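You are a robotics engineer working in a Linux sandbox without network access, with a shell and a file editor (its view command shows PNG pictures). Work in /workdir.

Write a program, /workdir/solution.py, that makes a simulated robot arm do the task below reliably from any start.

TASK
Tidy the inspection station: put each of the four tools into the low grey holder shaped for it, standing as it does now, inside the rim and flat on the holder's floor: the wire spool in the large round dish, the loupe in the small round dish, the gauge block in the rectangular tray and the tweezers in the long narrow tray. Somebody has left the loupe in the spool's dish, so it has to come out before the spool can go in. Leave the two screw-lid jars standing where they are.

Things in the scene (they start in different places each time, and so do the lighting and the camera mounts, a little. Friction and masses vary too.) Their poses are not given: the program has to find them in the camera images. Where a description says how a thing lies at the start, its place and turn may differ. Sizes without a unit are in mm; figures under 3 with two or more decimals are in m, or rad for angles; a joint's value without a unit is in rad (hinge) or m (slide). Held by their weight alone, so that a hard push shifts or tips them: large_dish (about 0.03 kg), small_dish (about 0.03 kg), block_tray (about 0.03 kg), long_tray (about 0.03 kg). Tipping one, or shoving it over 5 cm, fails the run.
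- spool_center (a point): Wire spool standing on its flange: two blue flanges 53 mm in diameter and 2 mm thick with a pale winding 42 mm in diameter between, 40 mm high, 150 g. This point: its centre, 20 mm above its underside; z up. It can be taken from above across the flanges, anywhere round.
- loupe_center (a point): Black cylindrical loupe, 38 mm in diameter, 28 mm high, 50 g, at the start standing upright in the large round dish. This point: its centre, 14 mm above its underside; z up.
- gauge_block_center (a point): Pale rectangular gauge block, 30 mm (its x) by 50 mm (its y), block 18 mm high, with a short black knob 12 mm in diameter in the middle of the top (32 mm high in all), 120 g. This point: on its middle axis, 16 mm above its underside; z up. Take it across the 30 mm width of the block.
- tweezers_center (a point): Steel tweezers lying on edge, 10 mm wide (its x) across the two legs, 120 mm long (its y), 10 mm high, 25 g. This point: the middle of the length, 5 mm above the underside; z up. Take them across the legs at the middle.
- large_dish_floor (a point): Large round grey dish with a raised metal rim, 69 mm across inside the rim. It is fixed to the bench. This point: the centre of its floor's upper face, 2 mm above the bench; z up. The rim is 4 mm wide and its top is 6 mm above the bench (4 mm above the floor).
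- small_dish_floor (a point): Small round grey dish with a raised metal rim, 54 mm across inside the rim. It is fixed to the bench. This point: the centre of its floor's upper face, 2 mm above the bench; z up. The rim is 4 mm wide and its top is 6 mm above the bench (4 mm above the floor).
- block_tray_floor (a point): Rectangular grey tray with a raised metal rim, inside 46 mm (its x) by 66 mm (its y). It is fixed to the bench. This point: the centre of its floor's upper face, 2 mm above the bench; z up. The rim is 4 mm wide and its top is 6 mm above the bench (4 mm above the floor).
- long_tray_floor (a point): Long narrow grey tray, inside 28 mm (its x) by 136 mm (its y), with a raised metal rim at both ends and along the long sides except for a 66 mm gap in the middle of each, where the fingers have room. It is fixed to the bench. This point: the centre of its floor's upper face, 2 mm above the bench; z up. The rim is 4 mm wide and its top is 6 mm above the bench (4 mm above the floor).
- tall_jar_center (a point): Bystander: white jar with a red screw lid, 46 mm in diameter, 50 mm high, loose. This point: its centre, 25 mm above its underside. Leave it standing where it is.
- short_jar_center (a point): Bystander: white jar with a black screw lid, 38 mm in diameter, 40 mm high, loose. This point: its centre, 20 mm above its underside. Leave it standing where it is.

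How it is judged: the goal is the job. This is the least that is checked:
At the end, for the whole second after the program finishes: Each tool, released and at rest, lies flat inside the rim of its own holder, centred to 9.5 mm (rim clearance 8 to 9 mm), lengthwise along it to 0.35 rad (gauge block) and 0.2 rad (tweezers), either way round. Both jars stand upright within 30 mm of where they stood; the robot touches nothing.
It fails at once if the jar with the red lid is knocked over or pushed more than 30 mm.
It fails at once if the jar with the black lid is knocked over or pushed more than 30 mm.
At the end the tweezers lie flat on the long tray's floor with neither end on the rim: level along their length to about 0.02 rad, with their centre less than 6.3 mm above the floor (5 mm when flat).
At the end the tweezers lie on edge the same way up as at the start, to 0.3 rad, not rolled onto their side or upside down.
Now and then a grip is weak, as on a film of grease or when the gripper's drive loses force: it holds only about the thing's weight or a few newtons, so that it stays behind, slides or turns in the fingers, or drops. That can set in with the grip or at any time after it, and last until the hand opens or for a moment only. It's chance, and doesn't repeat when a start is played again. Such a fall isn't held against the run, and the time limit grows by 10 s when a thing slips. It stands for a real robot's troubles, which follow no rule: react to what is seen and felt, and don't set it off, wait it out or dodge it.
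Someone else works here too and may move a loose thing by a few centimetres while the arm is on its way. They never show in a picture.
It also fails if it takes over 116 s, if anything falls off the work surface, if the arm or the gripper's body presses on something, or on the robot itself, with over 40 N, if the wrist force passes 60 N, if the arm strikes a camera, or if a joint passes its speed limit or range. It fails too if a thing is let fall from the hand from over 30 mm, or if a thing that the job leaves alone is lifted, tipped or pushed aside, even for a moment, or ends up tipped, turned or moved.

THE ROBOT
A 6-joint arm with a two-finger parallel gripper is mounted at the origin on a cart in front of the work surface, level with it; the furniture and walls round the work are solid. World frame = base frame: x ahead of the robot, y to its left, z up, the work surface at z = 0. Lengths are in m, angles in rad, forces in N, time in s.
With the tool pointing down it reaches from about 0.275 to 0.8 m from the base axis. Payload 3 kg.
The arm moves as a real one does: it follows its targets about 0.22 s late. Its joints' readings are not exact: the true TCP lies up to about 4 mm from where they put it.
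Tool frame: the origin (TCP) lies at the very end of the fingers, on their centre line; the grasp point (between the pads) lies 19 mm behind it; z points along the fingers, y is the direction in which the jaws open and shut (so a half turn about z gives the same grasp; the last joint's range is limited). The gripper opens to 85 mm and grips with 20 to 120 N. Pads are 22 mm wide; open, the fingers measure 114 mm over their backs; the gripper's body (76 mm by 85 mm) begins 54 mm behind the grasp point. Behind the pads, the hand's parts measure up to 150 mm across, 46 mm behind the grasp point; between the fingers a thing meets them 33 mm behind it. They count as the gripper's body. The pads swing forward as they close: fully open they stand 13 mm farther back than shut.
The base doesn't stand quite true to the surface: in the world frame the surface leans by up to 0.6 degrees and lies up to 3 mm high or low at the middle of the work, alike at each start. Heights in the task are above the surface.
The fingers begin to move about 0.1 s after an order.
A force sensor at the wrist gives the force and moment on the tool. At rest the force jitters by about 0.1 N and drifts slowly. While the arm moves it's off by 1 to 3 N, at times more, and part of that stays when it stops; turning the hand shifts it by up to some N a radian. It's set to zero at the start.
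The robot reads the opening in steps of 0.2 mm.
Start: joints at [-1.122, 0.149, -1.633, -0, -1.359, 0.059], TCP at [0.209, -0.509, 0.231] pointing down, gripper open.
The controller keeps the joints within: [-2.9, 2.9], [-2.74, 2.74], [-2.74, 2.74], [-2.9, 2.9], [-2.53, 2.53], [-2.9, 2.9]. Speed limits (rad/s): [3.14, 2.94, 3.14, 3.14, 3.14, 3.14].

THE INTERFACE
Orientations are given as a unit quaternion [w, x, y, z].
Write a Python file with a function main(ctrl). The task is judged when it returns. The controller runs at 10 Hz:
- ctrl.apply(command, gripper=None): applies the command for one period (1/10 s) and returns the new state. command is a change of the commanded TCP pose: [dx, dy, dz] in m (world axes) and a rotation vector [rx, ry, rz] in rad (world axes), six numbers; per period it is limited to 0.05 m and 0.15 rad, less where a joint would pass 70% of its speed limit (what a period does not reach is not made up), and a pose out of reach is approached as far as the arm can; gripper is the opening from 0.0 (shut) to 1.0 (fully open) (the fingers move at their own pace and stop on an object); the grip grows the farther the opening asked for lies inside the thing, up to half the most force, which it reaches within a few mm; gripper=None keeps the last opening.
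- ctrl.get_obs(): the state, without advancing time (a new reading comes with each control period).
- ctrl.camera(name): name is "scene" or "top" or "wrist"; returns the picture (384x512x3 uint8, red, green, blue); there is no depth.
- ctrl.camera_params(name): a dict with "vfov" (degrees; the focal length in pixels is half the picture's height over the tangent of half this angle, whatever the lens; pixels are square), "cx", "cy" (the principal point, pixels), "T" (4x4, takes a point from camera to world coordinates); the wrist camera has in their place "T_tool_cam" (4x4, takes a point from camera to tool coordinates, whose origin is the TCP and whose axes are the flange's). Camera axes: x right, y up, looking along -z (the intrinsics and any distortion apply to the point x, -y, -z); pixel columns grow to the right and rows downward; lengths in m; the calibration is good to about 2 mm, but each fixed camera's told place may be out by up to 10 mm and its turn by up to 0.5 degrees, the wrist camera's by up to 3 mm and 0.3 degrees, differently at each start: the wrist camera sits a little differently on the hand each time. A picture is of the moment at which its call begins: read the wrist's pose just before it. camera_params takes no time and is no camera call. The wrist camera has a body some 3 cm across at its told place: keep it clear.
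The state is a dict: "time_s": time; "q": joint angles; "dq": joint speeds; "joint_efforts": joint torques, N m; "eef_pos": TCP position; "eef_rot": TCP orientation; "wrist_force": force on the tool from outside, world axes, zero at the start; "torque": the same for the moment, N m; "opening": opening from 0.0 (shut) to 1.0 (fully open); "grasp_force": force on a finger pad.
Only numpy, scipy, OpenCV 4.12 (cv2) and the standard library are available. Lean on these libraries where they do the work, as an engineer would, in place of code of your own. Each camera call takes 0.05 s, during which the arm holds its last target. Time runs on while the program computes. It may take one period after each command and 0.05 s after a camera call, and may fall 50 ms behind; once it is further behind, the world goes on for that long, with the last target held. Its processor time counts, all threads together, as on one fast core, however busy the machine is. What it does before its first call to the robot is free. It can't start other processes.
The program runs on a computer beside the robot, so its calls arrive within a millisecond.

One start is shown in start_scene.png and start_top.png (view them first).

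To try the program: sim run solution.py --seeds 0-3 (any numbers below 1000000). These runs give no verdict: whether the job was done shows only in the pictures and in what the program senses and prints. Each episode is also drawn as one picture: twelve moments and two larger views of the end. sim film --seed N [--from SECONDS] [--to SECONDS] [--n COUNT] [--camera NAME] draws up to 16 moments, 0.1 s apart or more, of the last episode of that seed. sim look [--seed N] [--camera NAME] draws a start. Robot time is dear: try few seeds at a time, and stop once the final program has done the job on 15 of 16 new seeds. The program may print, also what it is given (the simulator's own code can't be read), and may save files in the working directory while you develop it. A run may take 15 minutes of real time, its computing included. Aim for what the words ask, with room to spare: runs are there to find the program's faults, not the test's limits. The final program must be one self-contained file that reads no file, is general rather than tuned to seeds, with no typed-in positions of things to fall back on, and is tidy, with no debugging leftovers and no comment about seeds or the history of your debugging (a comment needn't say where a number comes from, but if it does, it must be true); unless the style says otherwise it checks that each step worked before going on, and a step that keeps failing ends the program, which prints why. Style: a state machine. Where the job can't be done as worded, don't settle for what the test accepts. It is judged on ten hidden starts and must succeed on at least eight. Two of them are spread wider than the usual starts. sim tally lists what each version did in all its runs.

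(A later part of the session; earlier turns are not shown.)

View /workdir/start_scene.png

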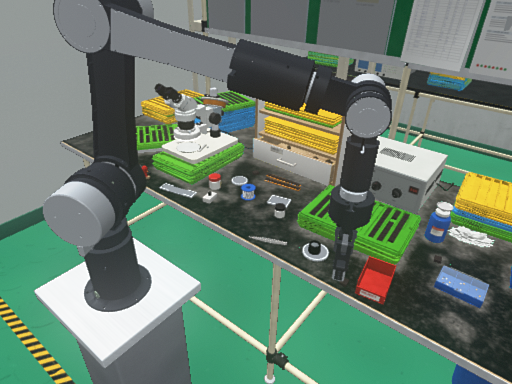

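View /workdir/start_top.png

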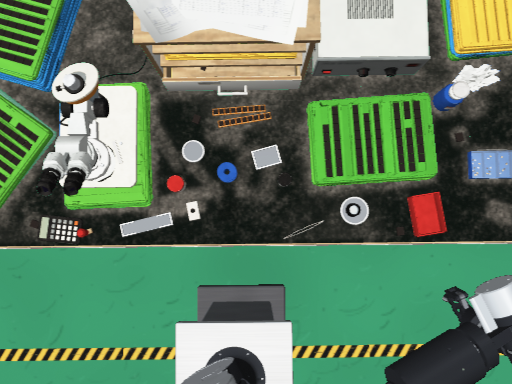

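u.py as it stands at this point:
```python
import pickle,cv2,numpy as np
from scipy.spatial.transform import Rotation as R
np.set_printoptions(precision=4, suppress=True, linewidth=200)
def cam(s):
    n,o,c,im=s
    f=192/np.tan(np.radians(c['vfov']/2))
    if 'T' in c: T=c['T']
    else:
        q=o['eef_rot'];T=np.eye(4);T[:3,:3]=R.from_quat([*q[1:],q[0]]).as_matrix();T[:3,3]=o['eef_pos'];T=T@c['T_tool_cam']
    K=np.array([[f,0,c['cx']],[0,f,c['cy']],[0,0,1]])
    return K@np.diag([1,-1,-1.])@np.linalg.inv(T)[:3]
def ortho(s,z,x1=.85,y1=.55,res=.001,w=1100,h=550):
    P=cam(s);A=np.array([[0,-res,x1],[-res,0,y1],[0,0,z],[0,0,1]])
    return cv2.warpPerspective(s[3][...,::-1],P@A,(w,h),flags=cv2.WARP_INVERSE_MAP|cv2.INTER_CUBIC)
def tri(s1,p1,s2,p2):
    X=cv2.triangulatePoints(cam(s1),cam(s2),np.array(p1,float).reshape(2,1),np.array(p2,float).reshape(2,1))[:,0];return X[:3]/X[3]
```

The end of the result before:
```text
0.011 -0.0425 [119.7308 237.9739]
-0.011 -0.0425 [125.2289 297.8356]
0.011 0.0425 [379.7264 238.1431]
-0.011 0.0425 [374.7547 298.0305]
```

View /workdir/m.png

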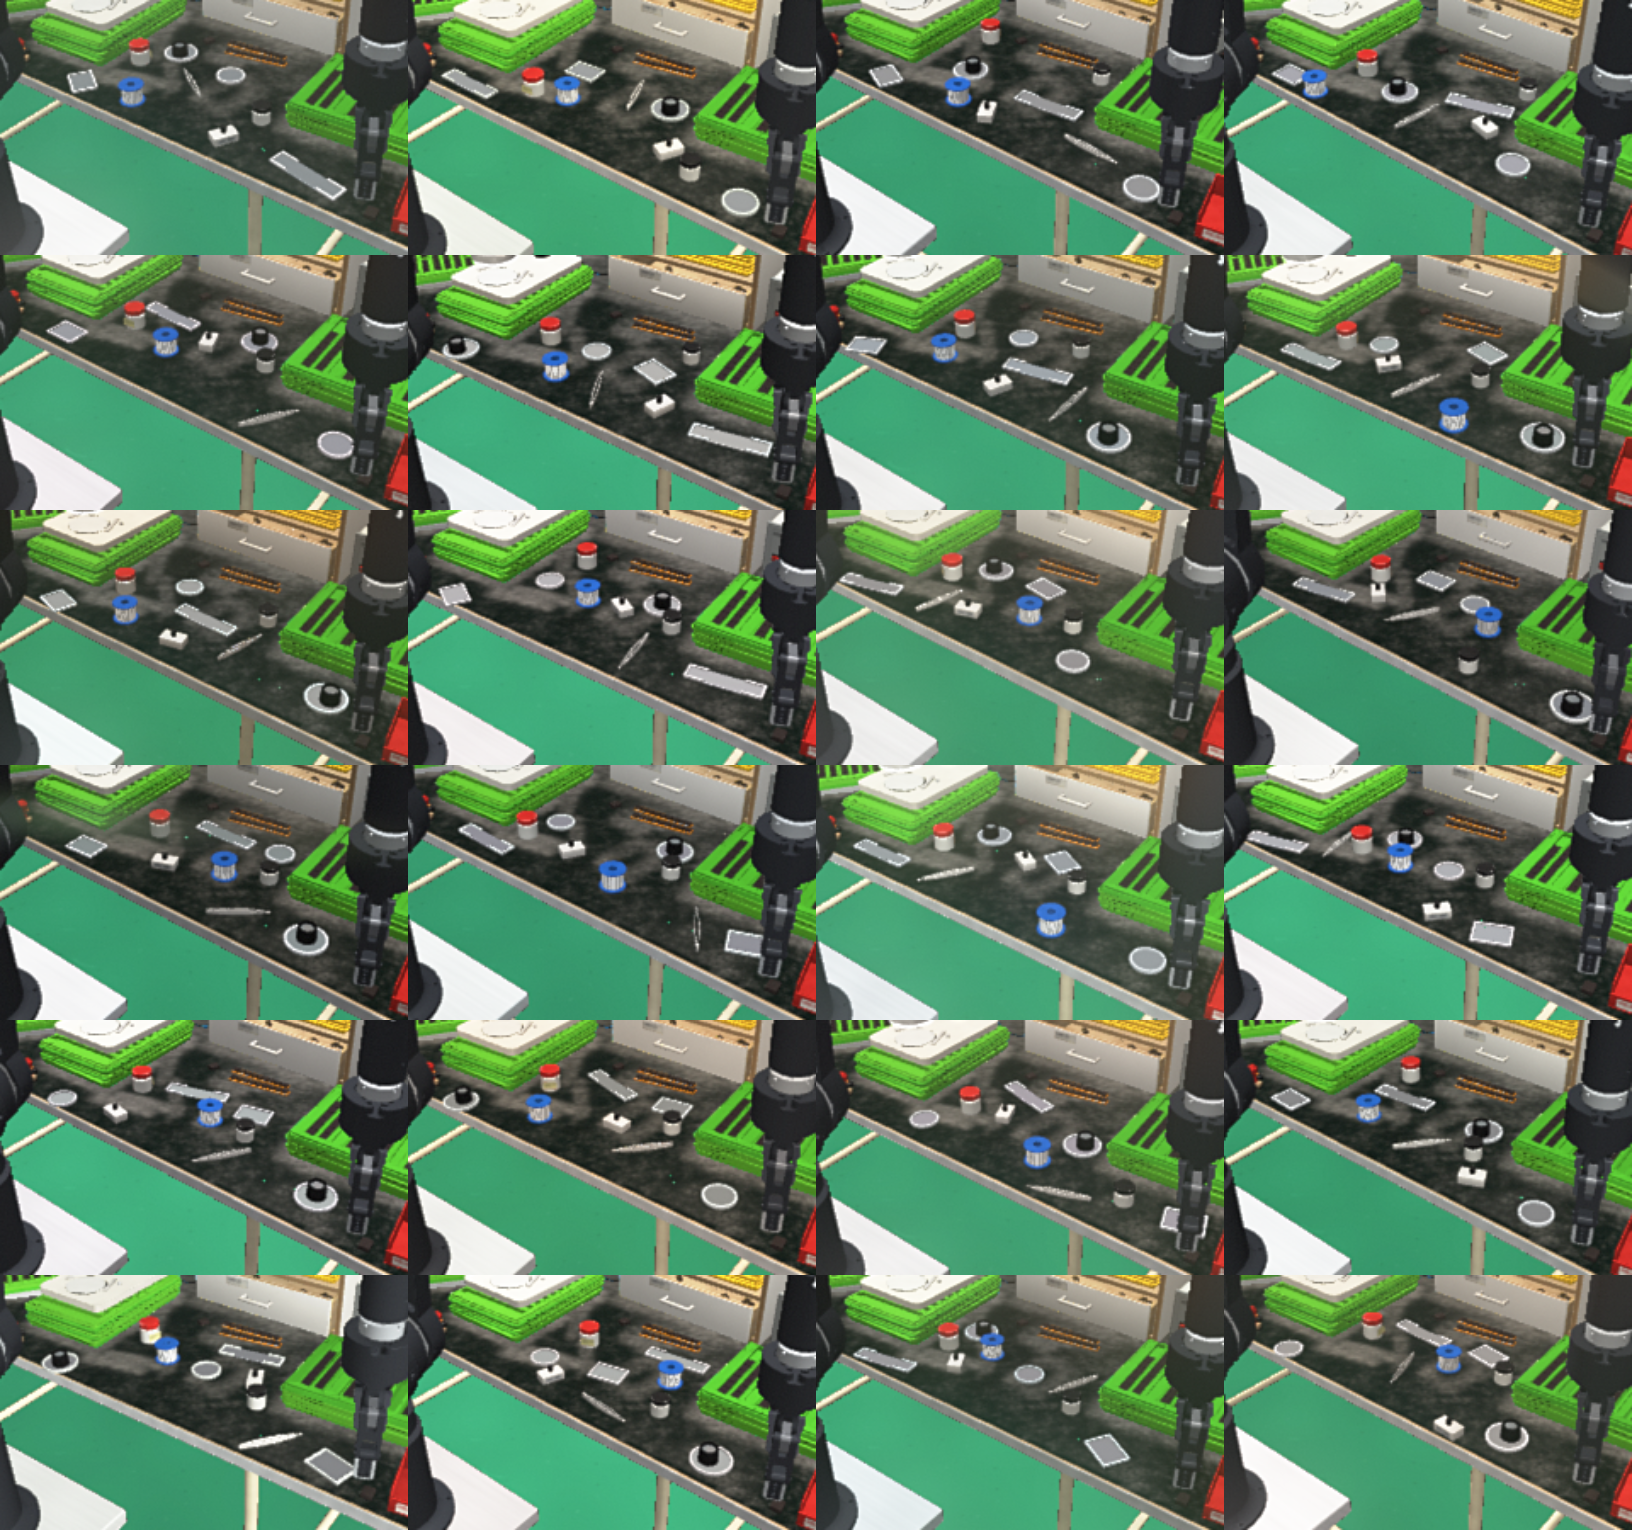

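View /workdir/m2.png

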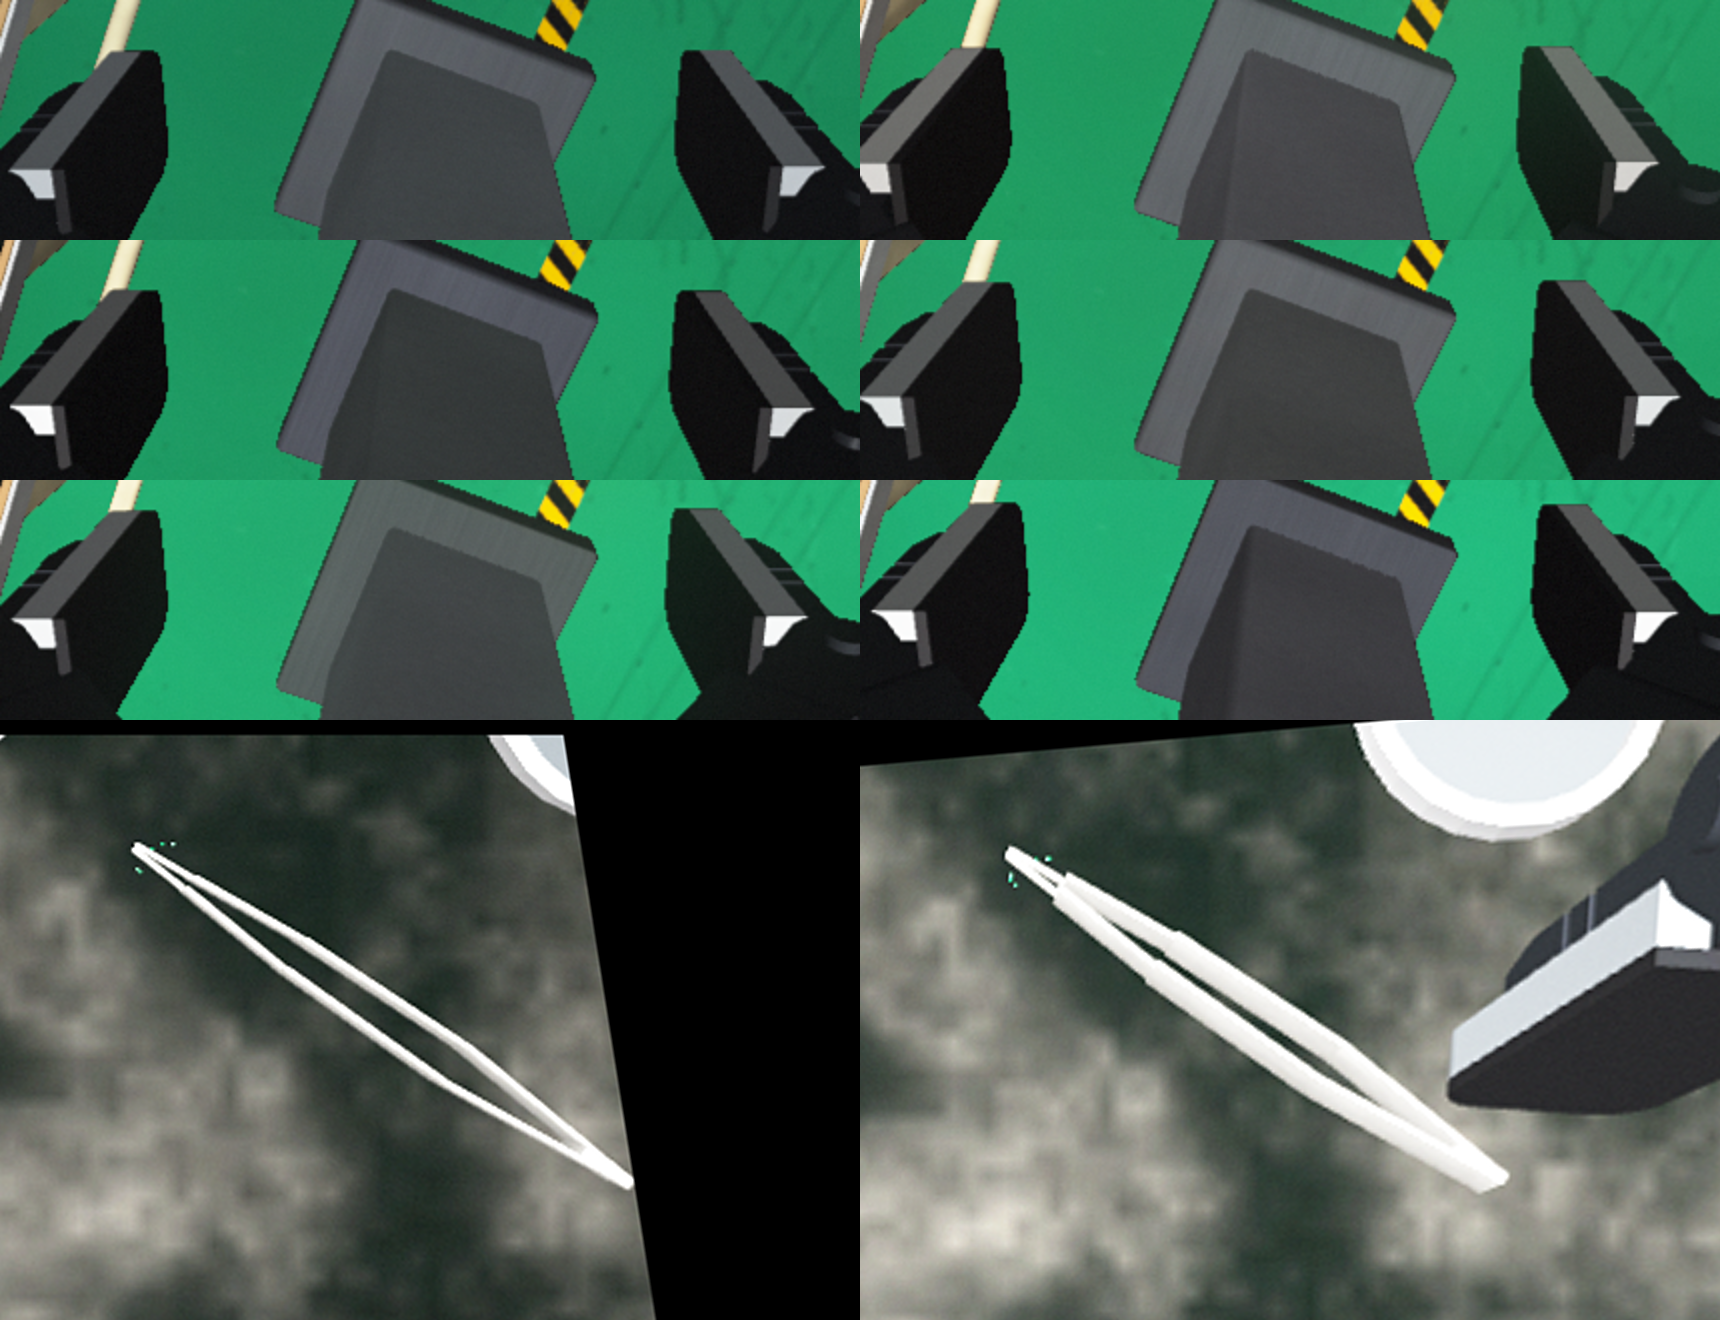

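```bash
cd /workdir; cat > a_vision.py <<'E'
"""Tidy the inspection station: put four tools into their holders.

The fixed cameras give a rough map of the bench. The wrist camera measures each tool and holder
just before it is used, by fitting its known outline to the picture's edges, and watches the tool
while it is carried. Heights come from touch. A state machine runs the job.
"""
from dataclasses import dataclass

import cv2
import numpy as np
from scipy import ndimage, optimize, sparse
from scipy.sparse.csgraph import dijkstra
from scipy.spatial.transform import Rotation

cv2.setNumThreads(1)
MM = 1e-3


# ---------------------------------------------------------------- geometry

def wrap(angle, period=2 * np.pi):
    return (angle + period / 2) % period - period / 2


def heading(angle):
    return np.array([np.cos(angle), np.sin(angle)])


def frame(position, rotation):
    T = np.eye(4)
    T[:3, :3], T[:3, 3] = rotation.as_matrix(), position
    return T


def upright(xy, z, yaw):
    return frame([*xy, z], Rotation.from_rotvec([0, 0, yaw]))


def yaw_of(T):
    return np.arctan2(T[1, 0], T[0, 0])


def transform(T, points):
    return points @ T[:3, :3].T + T[:3, 3]


def at_height(xy, z):
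    return np.column_stack([xy, np.broadcast_to(z, len(xy))])


# ---------------------------------------------------------------- shapes

def circle(diameter, count=48):
    """Outline points and their outward normals."""
    normals = heading(np.arange(count) * 2 * np.pi / count).T
    return normals * diameter / 2 * MM, normals


def polygon(corners, spacing=4):
    """The same for a polygon with anticlockwise corners; even short sides get five points."""
    corners = np.array(corners, float)
    points, normals = [], []
    for a, b in zip(corners, np.roll(corners, -1, 0)):
        length = np.linalg.norm(b - a)
        count = max(5, round(length / spacing))
        points += [a + (b - a) * (i + 0.5) / count for i in range(count)]
        normals += [np.array([b[1] - a[1], a[0] - b[0]]) / length] * count
    return np.array(points) * MM, np.array(normals)


def rectangle(length, width):
    return polygon(np.array([(1, -1), (1, 1), (-1, 1), (-1, -1)]) * [length / 2, width / 2])


class Shape:
    """A thing as upright prisms (outline, bottom, top, +1 if brighter than its surround or -1).

    The origin is the middle of the underside and x runs along the length. The first prism is the
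    body; `colour` names the picture channel in which the outlines stand out.
    """

    def __init__(self, colour, *prisms):
        self.colour = colour
        self.xy = np.vstack([p[0][0] for p in prisms])
        self.normal = np.vstack([p[0][1] for p in prisms])
        rows = np.vstack([np.tile(p[1:], (len(p[0][0]), 1)) for p in prisms])
        self.bottom, self.top, self.sign = rows[:, 0] * MM, rows[:, 1] * MM, rows[:, 2]
        self.height = self.top.max()
        self.length, self.width = np.ptp(self.xy, axis=0)
        self.radius = np.linalg.norm(self.xy, axis=1).max()
        self.round = abs(self.length - self.width) < MM
        self.hull = np.vstack([at_height(self.xy, 0), at_height(self.xy, self.top)])

    def silhouette(self, pose, eye):
        """Outline points seen from `eye`: the foot of sides that face it, the top of the rest."""
        towards = transform(np.linalg.inv(pose), eye)[:2] - self.xy
        facing = np.sum(towards * self.normal, axis=1) > 0
        return at_height(self.xy, np.where(facing, self.bottom, self.top))


TWEEZERS_OUTLINE = [(60, -1.4), (60, 1.4), (21, 4.7), (-21, 4.7),
                    (-60, 1.4), (-60, -1.4), (-21, -4.7), (21, -4.7)]
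SHAPES = {
    "long tray": Shape("pale", (rectangle(144, 36), 0, 6, 1)),
    "block tray": Shape("pale", (rectangle(74, 54), 0, 6, 1)),
    "large dish": Shape("pale", (circle(77), 0, 6, 1)),
    "small dish": Shape("pale", (circle(62), 0, 6, 1)),
    "spool": Shape("blue", (circle(53), 0, 40, 1)),
    "red jar": Shape("red", (circle(46), 40, 50, 1)),
    "gauge block": Shape("pale", (rectangle(50, 30), 0, 18, 1), (circle(12, 20), 18, 32, -1)),
    "loupe": Shape("pale", (circle(38), 0, 28, -1), (circle(24), 28, 28, 1)),
    "tweezers": Shape("pale", (polygon(TWEEZERS_OUTLINE), 1, 9, 1)),
    "black jar": Shape("pale", (circle(36), 0, 30, 1)),
}


# ---------------------------------------------------------------- vision

@dataclass
class Match:
    pose: np.ndarray    # 4x4, thing to world
    support: float      # share of the visible outline that lies on an edge
    visible: float      # share of the outline that is in view


class Grid:
    """A square raster on a level plane: columns run along world x, rows along world y."""

    def __init__(self, low, high, cell):
        self.low, self.cell = np.array(low, float), cell
        self.size = tuple(int(n) for n in np.round((np.array(high) - low) / cell) + 1)

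    def index(self, xy):
        return (np.asarray(xy) - self.low) / self.cell

    def position(self, index):
        return self.low + np.asarray(index) * self.cell

    def positions(self):
        return self.position(np.dstack(np.meshgrid(*map(np.arange, self.size))))

    def sample(self, raster, xy):
        return ndimage.map_coordinates(raster, self.index(xy).reshape(-1, 2).T[::-1],
                                       order=1, mode="nearest")


class View:
    """One picture with its camera's pose, and a mask of the pixels that may be used."""

    def __init__(self, image, params, camera_pose):
        self.image = image
        self.eye = camera_pose[:3, 3]
        self.focal = image.shape[0] / 2 / np.tan(np.radians(params["vfov"]) / 2)
        K = np.array([[self.focal, 0, -params["cx"]], [0, -self.focal, -params["cy"]], [0, 0, -1]])
        self.P = K @ np.linalg.inv(camera_pose)[:3]
        self.usable = np.ones(image.shape[:2], np.uint8)
        self.channels = {}

    def channel(self, colour):
        if colour not in self.channels:
            r, g, b = cv2.split(self.image)
            plane = {"pale": lambda: cv2.min(cv2.min(r, g), b),
                     "blue": lambda: cv2.subtract(b, r),
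                     "red": lambda: cv2.subtract(r, cv2.max(g, b)),
                     "green": lambda: cv2.subtract(g, r)}[colour]()
            self.channels[colour] = cv2.GaussianBlur(plane.astype(np.float32), (0, 0), 0.6)
        return self.channels[colour]

    def project(self, points):
        h = points @ self.P[:, :3].T + self.P[:, 3]
        return h[:, :2] / h[:, 2:]

    def hide(self, points, margin=2):
        """Take the convex body with these corners out of use, with a margin in pixels."""
        hull = cv2.convexHull(np.round(self.project(points)).astype(np.int32))
        cv2.fillConvexPoly(self.usable, hull, 0)
        cv2.polylines(self.usable, [hull], True, 0, 2 * margin + 1)

    def rectify(self, plane, grid, z):
        to_world = np.array([[grid.cell, 0, grid.low[0]], [0, grid.cell, grid.low[1]],
                             [0, 0, z], [0, 0, 1]])
        return cv2.warpPerspective(plane, self.P @ to_world, grid.size,
                                   flags=cv2.WARP_INVERSE_MAP | cv2.INTER_LINEAR)

    def search(self, shape, low, high, z, yaws, allowed=None, count=3):
        """The best rough poses of a shape whose middle lies in the box low..high."""
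        middle, level = (np.array(low) + high) / 2, z + shape.height / 2
        cell = max(1.2 * MM, 0.7 * np.linalg.norm(self.eye - [*middle, z]) / self.focal)
        slant = np.linalg.norm(self.eye[:2] - middle) / (self.eye[2] - level)
        pad = int((1.2 * shape.radius + slant * shape.height) / cell) + 2
        grid = Grid(np.array(low) - pad * cell, np.array(high) + pad * cell, cell)
        flat = cv2.GaussianBlur(self.rectify(self.channel(shape.colour), grid, level), (0, 0), 1.0)
        usable = cv2.erode(self.rectify(self.usable, grid, level), np.ones((5, 5)))
        gx, gy = cv2.Sobel(flat, -1, 1, 0, scale=1 / 8), cv2.Sobel(flat, -1, 0, 1, scale=1 / 8)
        gain = usable / np.sqrt(gx * gx + gy * gy + 150)
        gradient = np.dstack([gx * gain, gy * gain]).astype(np.float32)

        scores = []
        for yaw in yaws:
            pose = upright(middle, z, yaw)
            rays = transform(pose, shape.silhouette(pose, self.eye)) - self.eye
            spots = self.eye[:2] + rays[:, :2] * (level - self.eye[2]) / rays[:, 2:]
            col, row = np.clip(np.round((spots - middle) / cell).astype(int) + pad, 0, 2 * pad).T
            template = np.zeros((2 * pad + 1, 2 * pad + 1, 2), np.float32)
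            np.add.at(template, (row, col), -shape.sign[:, None] * shape.normal @ pose[:2, :2].T)
            scores.append(cv2.matchTemplate(gradient, template, cv2.TM_CCORR))
        score, best_yaw = np.max(scores, axis=0), np.argmax(scores, axis=0)
        places = grid.positions()[pad:-pad, pad:-pad]
        if allowed is not None:
            score[~allowed(places).reshape(score.shape)] = -np.inf
        poses = []
        for _ in range(count):
            peak = np.unravel_index(np.argmax(score), score.shape)
            poses.append(upright(places[peak], z, yaws[best_yaw[peak]]))
            score[np.linalg.norm(places - places[peak], axis=2) < 10 * MM] = -np.inf
        return poses

    def edges(self, shape, pose, span):
        """Look `span` pixels to either side of the outline for the picture's edges.

        Returns the outline's points, their normals in the picture, the edges' pixels and which
        points are in view and which have an edge.
        """
        points = shape.silhouette(pose, self.eye)
        pixels = self.project(transform(pose, points))
        along = at_height(shape.normal[:, ::-1] * [-MM, MM], 0)
        tangent = self.project(transform(pose, points + along)) - pixels
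        normal = tangent[:, ::-1] * [-1, 1] / np.linalg.norm(tangent, axis=1, keepdims=True)
        offsets = np.arange(-span - 1, span + 1.25, 0.5)
        lines = (pixels[:, None] + offsets[:, None] * normal[:, None]).astype(np.float32)
        profile = cv2.remap(self.channel(shape.colour), lines, None, cv2.INTER_LINEAR)
        usable = cv2.remap(self.usable, lines, None, cv2.INTER_NEAREST) > 0
        usable = usable[:, :-4] & usable[:, 4:]
        step = (profile[:, :-4] - profile[:, 4:]) * shape.sign[:, None] * usable
        offsets = offsets[2:-2]
        best = np.argmax(step * (1 - 0.4 * np.abs(offsets) / span), axis=1)
        weight = np.maximum(step, 1e-6) ** 2 * (np.abs(offsets - offsets[best, None]) <= 1.5)
        shift = weight @ offsets / weight.sum(axis=1)
        in_view = usable[:, len(offsets) // 2]
        on_edge = in_view & (step[np.arange(len(best)), best] > 14)
        return points, normal, pixels + shift[:, None] * normal, in_view, on_edge

    def fit(self, shape, pose, freedom, spans=(8, 4, 3)):
        """Pull the outline onto the picture's edges.

        `freedom` is how far the pose may be off: three shifts and three turns in its own axes.
        """
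        free = np.flatnonzero(freedom)
        scale = np.array(freedom, float)[free]

        def moved(x):
            change = np.zeros(6)
            change[free] = x * scale
            return pose @ frame(change[:3], Rotation.from_rotvec(change[3:]))

        def misses(x):
            return np.sum((self.project(transform(moved(x), points)) - found) * normal, axis=1)

        x = np.zeros(len(free))
        for span in spans:
            points, normal, found, in_view, on_edge = self.edges(shape, moved(x), span)
            if on_edge.sum() < 6:
                return Match(pose, 0.0, in_view.mean())
            if len(free):
                x = optimize.least_squares(lambda x: np.r_[misses(x)[on_edge], x], x, loss="cauchy",
                                           f_scale=span / 4, max_nfev=8, xtol=1e-2).x
        close = on_edge & (np.abs(misses(x)) < 1.5)
        return Match(moved(x), close.sum() / in_view.sum(), in_view.mean())
E
cat > t1.py <<'E'
import u,time,pickle
from a_vision import *
log,sh=pickle.load(open('d/e1.pkl','rb'))
AREA=((.36,-.44),(.74,.36))
def draw(im,v,shape,pose,k,col=(0,0,255),off=(0,0)):
    for p in v.project(transform(pose,shape.silhouette(pose,v.eye))): cv2.circle(im,tuple(int(x) for x in ((p+.5-off)*k)),1,col,-1)
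out=[]
for s in range(48):
    im=cv2.imread(f'L/top_{s}.png')
    g=lambda i:cv2.cvtColor(i,cv2.COLOR_BGR2GRAY).astype(np.float32)
    sift=cv2.SIFT_create();k1,d1=sift.detectAndCompute(cv2.imread('L/top_0.png'),None);k2,d2=sift.detectAndCompute(im,None)
    m=[a for a,b in cv2.BFMatcher().knnMatch(d1,d2,k=2) if a.distance<.7*b.distance]
    A,_=cv2.estimateAffinePartial2D(np.float32([k1[a.queryIdx].pt for a in m]),np.float32([k2[a.trainIdx].pt for a in m]))
    v=View(im[...,::-1].copy(),sh[0][2],sh[0][2]['T']); v.P=np.vstack([A,[0,0,1]])@v.P
    big=cv2.resize(im[90:265,100:440],None,fx=2,fy=2)
    t=time.time();txt=''
    for n,S in SHAPES.items():
        if n=='black jar':continue
        c=v.search(S,*AREA,0,[0] if S.round else np.arange(0,np.pi,.09))
        ms=[v.fit(S,p,[.005,.005,0,0,0,0 if S.round else .1],(2,2)) for p in c]
        b=ms[0]
        txt+=f'{n} {b.support:.2f}/{ms[1].support:.2f}  '
        draw(big,v,S,b.pose,2,off=(100,90))
        if n!='large dish': v.hide(transform(b.pose,S.hull),1)
        if n=='loupe': v.hide(transform(LD,SHAPES['large dish'].hull),1)
        if n=='large dish': LD=b.pose
    print(s,txt,round(time.time()-t,2));out.append(cv2.resize(big,None,fx=.6,fy=.6,interpolation=cv2.INTER_AREA))
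cv2.imwrite('m.png',np.vstack([np.hstack(out[i:i+5]) for i in range(0,45,5)]))
E
python3 t1.py
```

View /workdir/m.png

```text
0 long tray 1.00/0.76  block tray 1.00/0.56  large dish 1.00/0.42  small dish 1.00/0.48  spool 1.00/1.00  red jar 1.00/1.00  gauge block 1.00/0.62  loupe 1.00/0.46  tweezers 0.86/0.86   1.31
1 long tray 1.00/0.76  block tray 1.00/0.62  large dish 1.00/0.50  small dish 1.00/0.50  spool 1.00/1.00  red jar 1.00/1.00  gauge block 1.00/0.67  loupe 1.00/0.51  tweezers 0.90/0.93   1.26
2 long tray 1.00/0.90  block tray 1.00/0.69  large dish 1.00/0.48  small dish 1.00/0.44  spool 1.00/1.00  red jar 1.00/1.00  gauge block 1.00/0.63  loupe 1.00/0.39  tweezers 0.99/0.86   1.26
3 long tray 1.00/1.00  block tray 1.00/0.69  large dish 1.00/0.48  small dish 1.00/0.52  spool 1.00/1.00  red jar 1.00/1.00  gauge block 1.00/0.67  loupe 1.00/0.45  tweezers 0.91/0.93   1.17
4 long tray 1.00/0.99  block tray 1.00/0.67  large dish 1.00/0.44  small dish 1.00/0.50  spool 1.00/1.00  red jar 1.00/1.00  gauge block 1.00/0.68  loupe 1.00/0.39  tweezers 0.99/1.00   1.23
5 long tray 1.00/0.99  block tray 1.00/0.67  large dish 1.00/0.52  small dish 1.00/0.42  spool 1.00/1.00  red jar 1.00/1.00  gauge block 1.00/0.67  loupe 1.00/0.42  tweezers 0.93/0.93   1.28
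6 long tray 1.00/0.98  block tray 1.00/0.58  large dish 1.00/0.52  small dish 1.00/0.50  spool 1.00/1.00  red jar 1.00/1.00  gauge block 1.00/0.52  loupe 1.00/0.44  tweezers 0.93/0.93   1.29
7 long tray 1.00/1.00  block tray 1.00/0.64  large dish 1.00/0.65  small dish 1.00/0.48  spool 1.00/1.00  red jar 1.00/1.00  gauge block 1.00/0.65  loupe 1.00/0.45  tweezers 0.90/0.91   1.21
8 long tray 1.00/0.98  block tray 1.00/0.72  large dish 1.00/0.52  small dish 1.00/0.50  spool 1.00/1.00  red jar 1.00/1.00  gauge block 1.00/0.67  loupe 1.00/0.46  tweezers 0.94/0.96   1.2
9 long tray 1.00/0.98  block tray 1.00/0.69  large dish 1.00/1.00  small dish 1.00/0.58  spool 1.00/1.00  red jar 1.00/1.00  gauge block 1.00/0.58  loupe 1.00/0.46  tweezers 0.93/0.94   1.22
10 long tray 1.00/1.00  block tray 1.00/0.75  large dish 1.00/0.48  small dish 1.00/0.50  spool 1.00/1.00  red jar 1.00/1.00  gauge block 1.00/0.62  loupe 1.00/0.45  tweezers 0.94/0.89   1.28
11 long tray 1.00/0.79  block tray 1.00/0.67  large dish 1.00/0.48  small dish 1.00/0.57  spool 1.00/1.00  red jar 1.00/1.00  gauge block 1.00/0.58  loupe 1.00/0.46  tweezers 0.86/0.86   1.23
12 long tray 1.00/0.98  block tray 1.00/0.66  large dish 1.00/0.52  small dish 1.00/0.54  spool 1.00/1.00  red jar 1.00/1.00  gauge block 1.00/0.55  loupe 1.00/0.45  tweezers 0.94/0.94   1.22
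13 long tray 1.00/0.96  block tray 1.00/0.56  large dish 1.00/0.50  small dish 1.00/0.48  spool 1.00/1.00  red jar 1.00/1.00  gauge block 1.00/0.53  loupe 1.00/0.45  tweezers 0.90/0.91   1.16
14 long tray 1.00/0.98  block tray 1.00/0.67  large dish 1.00/0.46  small dish 1.00/0.55  spool 1.00/1.00  red jar 1.00/1.00  gauge block 1.00/0.67  loupe 1.00/0.45  tweezers 0.91/0.89   1.2
15 long tray 1.00/0.98  block tray 1.00/0.67  large dish 1.00/1.00  small dish 1.00/0.48  spool 1.00/1.00  red jar 1.00/1.00  gauge block 1.00/0.60  loupe 1.00/0.43  tweezers 0.91/0.93   1.17
16 long tray 1.00/0.99  block tray 1.00/0.69  large dish 1.00/0.48  small dish 1.00/0.48  spool 1.00/1.00  red jar 1.00/1.00  gauge block 1.00/0.48  loupe 1.00/0.48  tweezers 0.91/0.86   1.14
17 long tray 1.00/0.99  block tray 1.00/0.70  large dish 1.00/0.52  small dish 1.00/0.46  spool 1.00/1.00  red jar 1.00/1.00  gauge block 1.00/0.65  loupe 1.00/0.55  tweezers 0.91/0.90   1.19
18 long tray 1.00/1.00  block tray 1.00/0.69  large dish 1.00/0.48  small dish 1.00/0.54  spool 1.00/1.00  red jar 1.00/1.00  gauge block 1.00/0.63  loupe 1.00/0.62  tweezers 0.91/0.93   1.2
19 long tray 1.00/0.99  block tray 1.00/0.61  large dish 1.00/0.50  small dish 1.00/0.52  spool 1.00/1.00  red jar 1.00/1.00  gauge block 1.00/0.63  loupe 1.00/0.46  tweezers 0.93/0.90   1.2
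20 long tray 1.00/0.98  block tray 1.00/0.61  large dish 1.00/0.52  small dish 1.00/0.46  spool 1.00/1.00  red jar 1.00/1.00  gauge block 1.00/0.52  loupe 1.00/0.53  tweezers 0.91/0.91   1.21
21 long tray 1.00/0.99  block tray 1.00/0.59  large dish 1.00/0.54  small dish 1.00/0.50  spool 1.00/1.00  red jar 1.00/1.00  gauge block 1.00/0.60  loupe 1.00/0.45  tweezers 0.93/0.93   1.24
22 long tray 1.00/0.98  block tray 1.00/0.64  large dish 1.00/0.58  small dish 1.00/0.50  spool 1.00/1.00  red jar 1.00/1.00  gauge block 1.00/0.58  loupe 1.00/0.44  tweezers 0.91/0.86   1.22
23 long tray 1.00/0.98  block tray 1.00/0.72  large dish 1.00/0.58  small dish 0.98/0.58  spool 1.00/1.00  red jar 1.00/1.00  gauge block 1.00/0.68  loupe 1.00/0.46  tweezers 0.89/0.91   1.19
24 long tray 1.00/0.99  block tray 1.00/0.56  large dish 1.00/0.50  small dish 1.00/0.44  spool 1.00/1.00  red jar 1.00/1.00  gauge block 1.00/0.62  loupe 1.00/0.43  tweezers 0.86/0.86   1.22
25 long tray 1.00/0.98  block tray 1.00/0.70  large dish 1.00/0.60  small dish 0.98/0.46  spool 1.00/1.00  red jar 1.00/1.00  gauge block 1.00/0.65  loupe 1.00/0.44  tweezers 0.91/0.86   1.19
26 long tray 1.00/0.98  block tray 1.00/0.70  large dish 1.00/0.50  small dish 1.00/0.56  spool 1.00/1.00  red jar 1.00/1.00  gauge block 1.00/0.60  loupe 1.00/0.46  tweezers 0.86/0.86   1.21
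27 long tray 1.00/0.77  block tray 1.00/0.58  large dish 1.00/0.48  small dish 1.00/0.69  spool 1.00/1.00  red jar 1.00/1.00  gauge block 1.00/0.55  loupe 1.00/0.46  tweezers 0.93/0.87   1.2
28 long tray 1.00/0.98  block tray 1.00/0.58  large dish 1.00/0.46  small dish 1.00/0.44  spool 1.00/1.00  red jar 1.00/1.00  gauge block 1.00/0.57  loupe 1.00/0.44  tweezers 0.99/0.91   1.15
29 long tray 1.00/0.98  block tray 1.00/0.55  large dish 1.00/0.40  small dish 1.00/0.52  spool 1.00/1.00  red jar 1.00/1.00  gauge block 1.00/0.62  loupe 1.00/0.45  tweezers 0.86/0.86   1.16
30 long tray 1.00/1.00  block tray 1.00/0.56  large dish 1.00/0.46  small dish 1.00/0.40  spool 1.00/1.00  red jar 1.00/1.00  gauge block 1.00/0.50  loupe 1.00/0.49  tweezers 0.91/0.97   1.18
31 long tray 1.00/0.99  block tray 1.00/0.70  large dish 1.00/0.52  small dish 1.00/0.71  spool 1.00/1.00  red jar 1.00/1.00  gauge block 1.00/0.73  loupe 1.00/0.44  tweezers 0.86/0.86   1.2
32 long tray 1.00/0.99  block tray 1.00/0.69  large dish 1.00/0.54  small dish 1.00/0.60  spool 1.00/1.00  red jar 1.00/1.00  gauge block 1.00/0.70  loupe 1.00/0.44  tweezers 0.90/0.93   1.26
33 long tray 1.00/0.79  block tray 1.00/0.67  large dish 1.00/0.52  small dish 1.00/0.42  spool 1.00/1.00  red jar 1.00/1.00  gauge block 1.00/0.65  loupe 1.00/0.46  tweezers 0.90/0.86   1.34
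34 long tray 1.00/0.98  block tray 1.00/0.66  large dish 1.00/0.54  small dish 1.00/0.52  spool 1.00/1.00  red jar 1.00/1.00  gauge block 1.00/0.50  loupe 1.00/0.44  tweezers 0.97/1.00   1.29
35 long tray 1.00/0.99  block tray 1.00/0.48  large dish 1.00/0.46  small dish 1.00/0.50  spool 1.00/1.00  red jar 1.00/1.00  gauge block 1.00/0.67  loupe 1.00/0.45  tweezers 0.86/0.86   1.3
36 long tray 1.00/0.98  block tray 1.00/0.66  large dish 1.00/0.46  small dish 1.00/0.52  spool 1.00/1.00  red jar 1.00/1.00  gauge block 1.00/0.67  loupe 1.00/0.46  tweezers 0.91/0.89   1.24
37 long tray 1.00/0.98  block tray 1.00/0.66  large dish 1.00/0.54  small dish 1.00/0.48  spool 1.00/1.00  red jar 1.00/1.00  gauge block 1.00/0.57  loupe 1.00/0.39  tweezers 0.93/0.93   1.21
38 long tray 1.00/0.98  block tray 1.00/0.67  large dish 1.00/0.42  small dish 1.00/0.44  spool 1.00/1.00  red jar 1.00/1.00  gauge block 1.00/0.67  loupe 1.00/0.44  tweezers 0.86/0.86   1.15
39 long tray 1.00/1.00  block tray 1.00/0.69  large dish 1.00/0.46  small dish 1.00/0.52  spool 1.00/1.00  red jar 1.00/1.00  gauge block 1.00/0.48  loupe 1.00/0.44  tweezers 0.93/0.93   1.26
40 long tray 1.00/1.00  block tray 1.00/0.64  large dish 1.00/0.46  small dish 1.00/0.52  spool 1.00/1.00  red jar 1.00/1.00  gauge block 1.00/0.57  loupe 1.00/0.56  tweezers 0.93/0.93   1.17
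41 long tray 1.00/0.98  block tray 1.00/0.59  large dish 1.00/0.50  small dish 1.00/0.50  spool 1.00/1.00  red jar 1.00/1.00  gauge block 1.00/0.63  loupe 1.00/0.47  tweezers 0.86/0.86   1.16
42 long tray 1.00/0.72  block tray 1.00/0.48  large dish 1.00/0.50  small dish 1.00/0.52  spool 1.00/1.00  red jar 1.00/1.00  gauge block 1.00/0.57  loupe 1.00/0.43  tweezers 1.00/1.00   1.17
43 long tray 1.00/0.99  block tray 1.00/0.69  large dish 1.00/0.50  small dish 1.00/0.52  spool 1.00/1.00  red jar 1.00/1.00  gauge block 1.00/0.67  loupe 1.00/0.39  tweezers 0.90/0.96   1.2
44 long tray 1.00/0.80  block tray 1.00/0.67  large dish 1.00/0.44  small dish 1.00/0.40  spool 1.00/1.00  red jar 1.00/1.00  gauge block 1.00/0.60  loupe 1.00/0.45  tweezers 0.91/0.86   1.2
45 long tray 1.00/0.98  block tray 1.00/0.58  large dish 1.00/0.46  small dish 1.00/0.52  spool 1.00/1.00  red jar 1.00/1.00  gauge block 1.00/0.52  loupe 1.00/0.44  tweezers 0.90/0.93   1.2
46 long tray 1.00/0.98  block tray 1.00/0.62  large dish 1.00/0.42  small dish 1.00/0.46  spool 1.00/1.00  red jar 1.00/1.00  gauge block 1.00/0.55  loupe 1.00/0.49  tweezers 0.93/0.91   1.17
47 long tray 1.00/0.99  block tray 1.00/0.52  large dish 1.00/0.44  small dish 1.00/0.50  spool 1.00/1.00  red jar 1.00/1.00  gauge block 1.00/0.60  loupe 1.00/0.45  tweezers 1.00/1.00   1.22
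```

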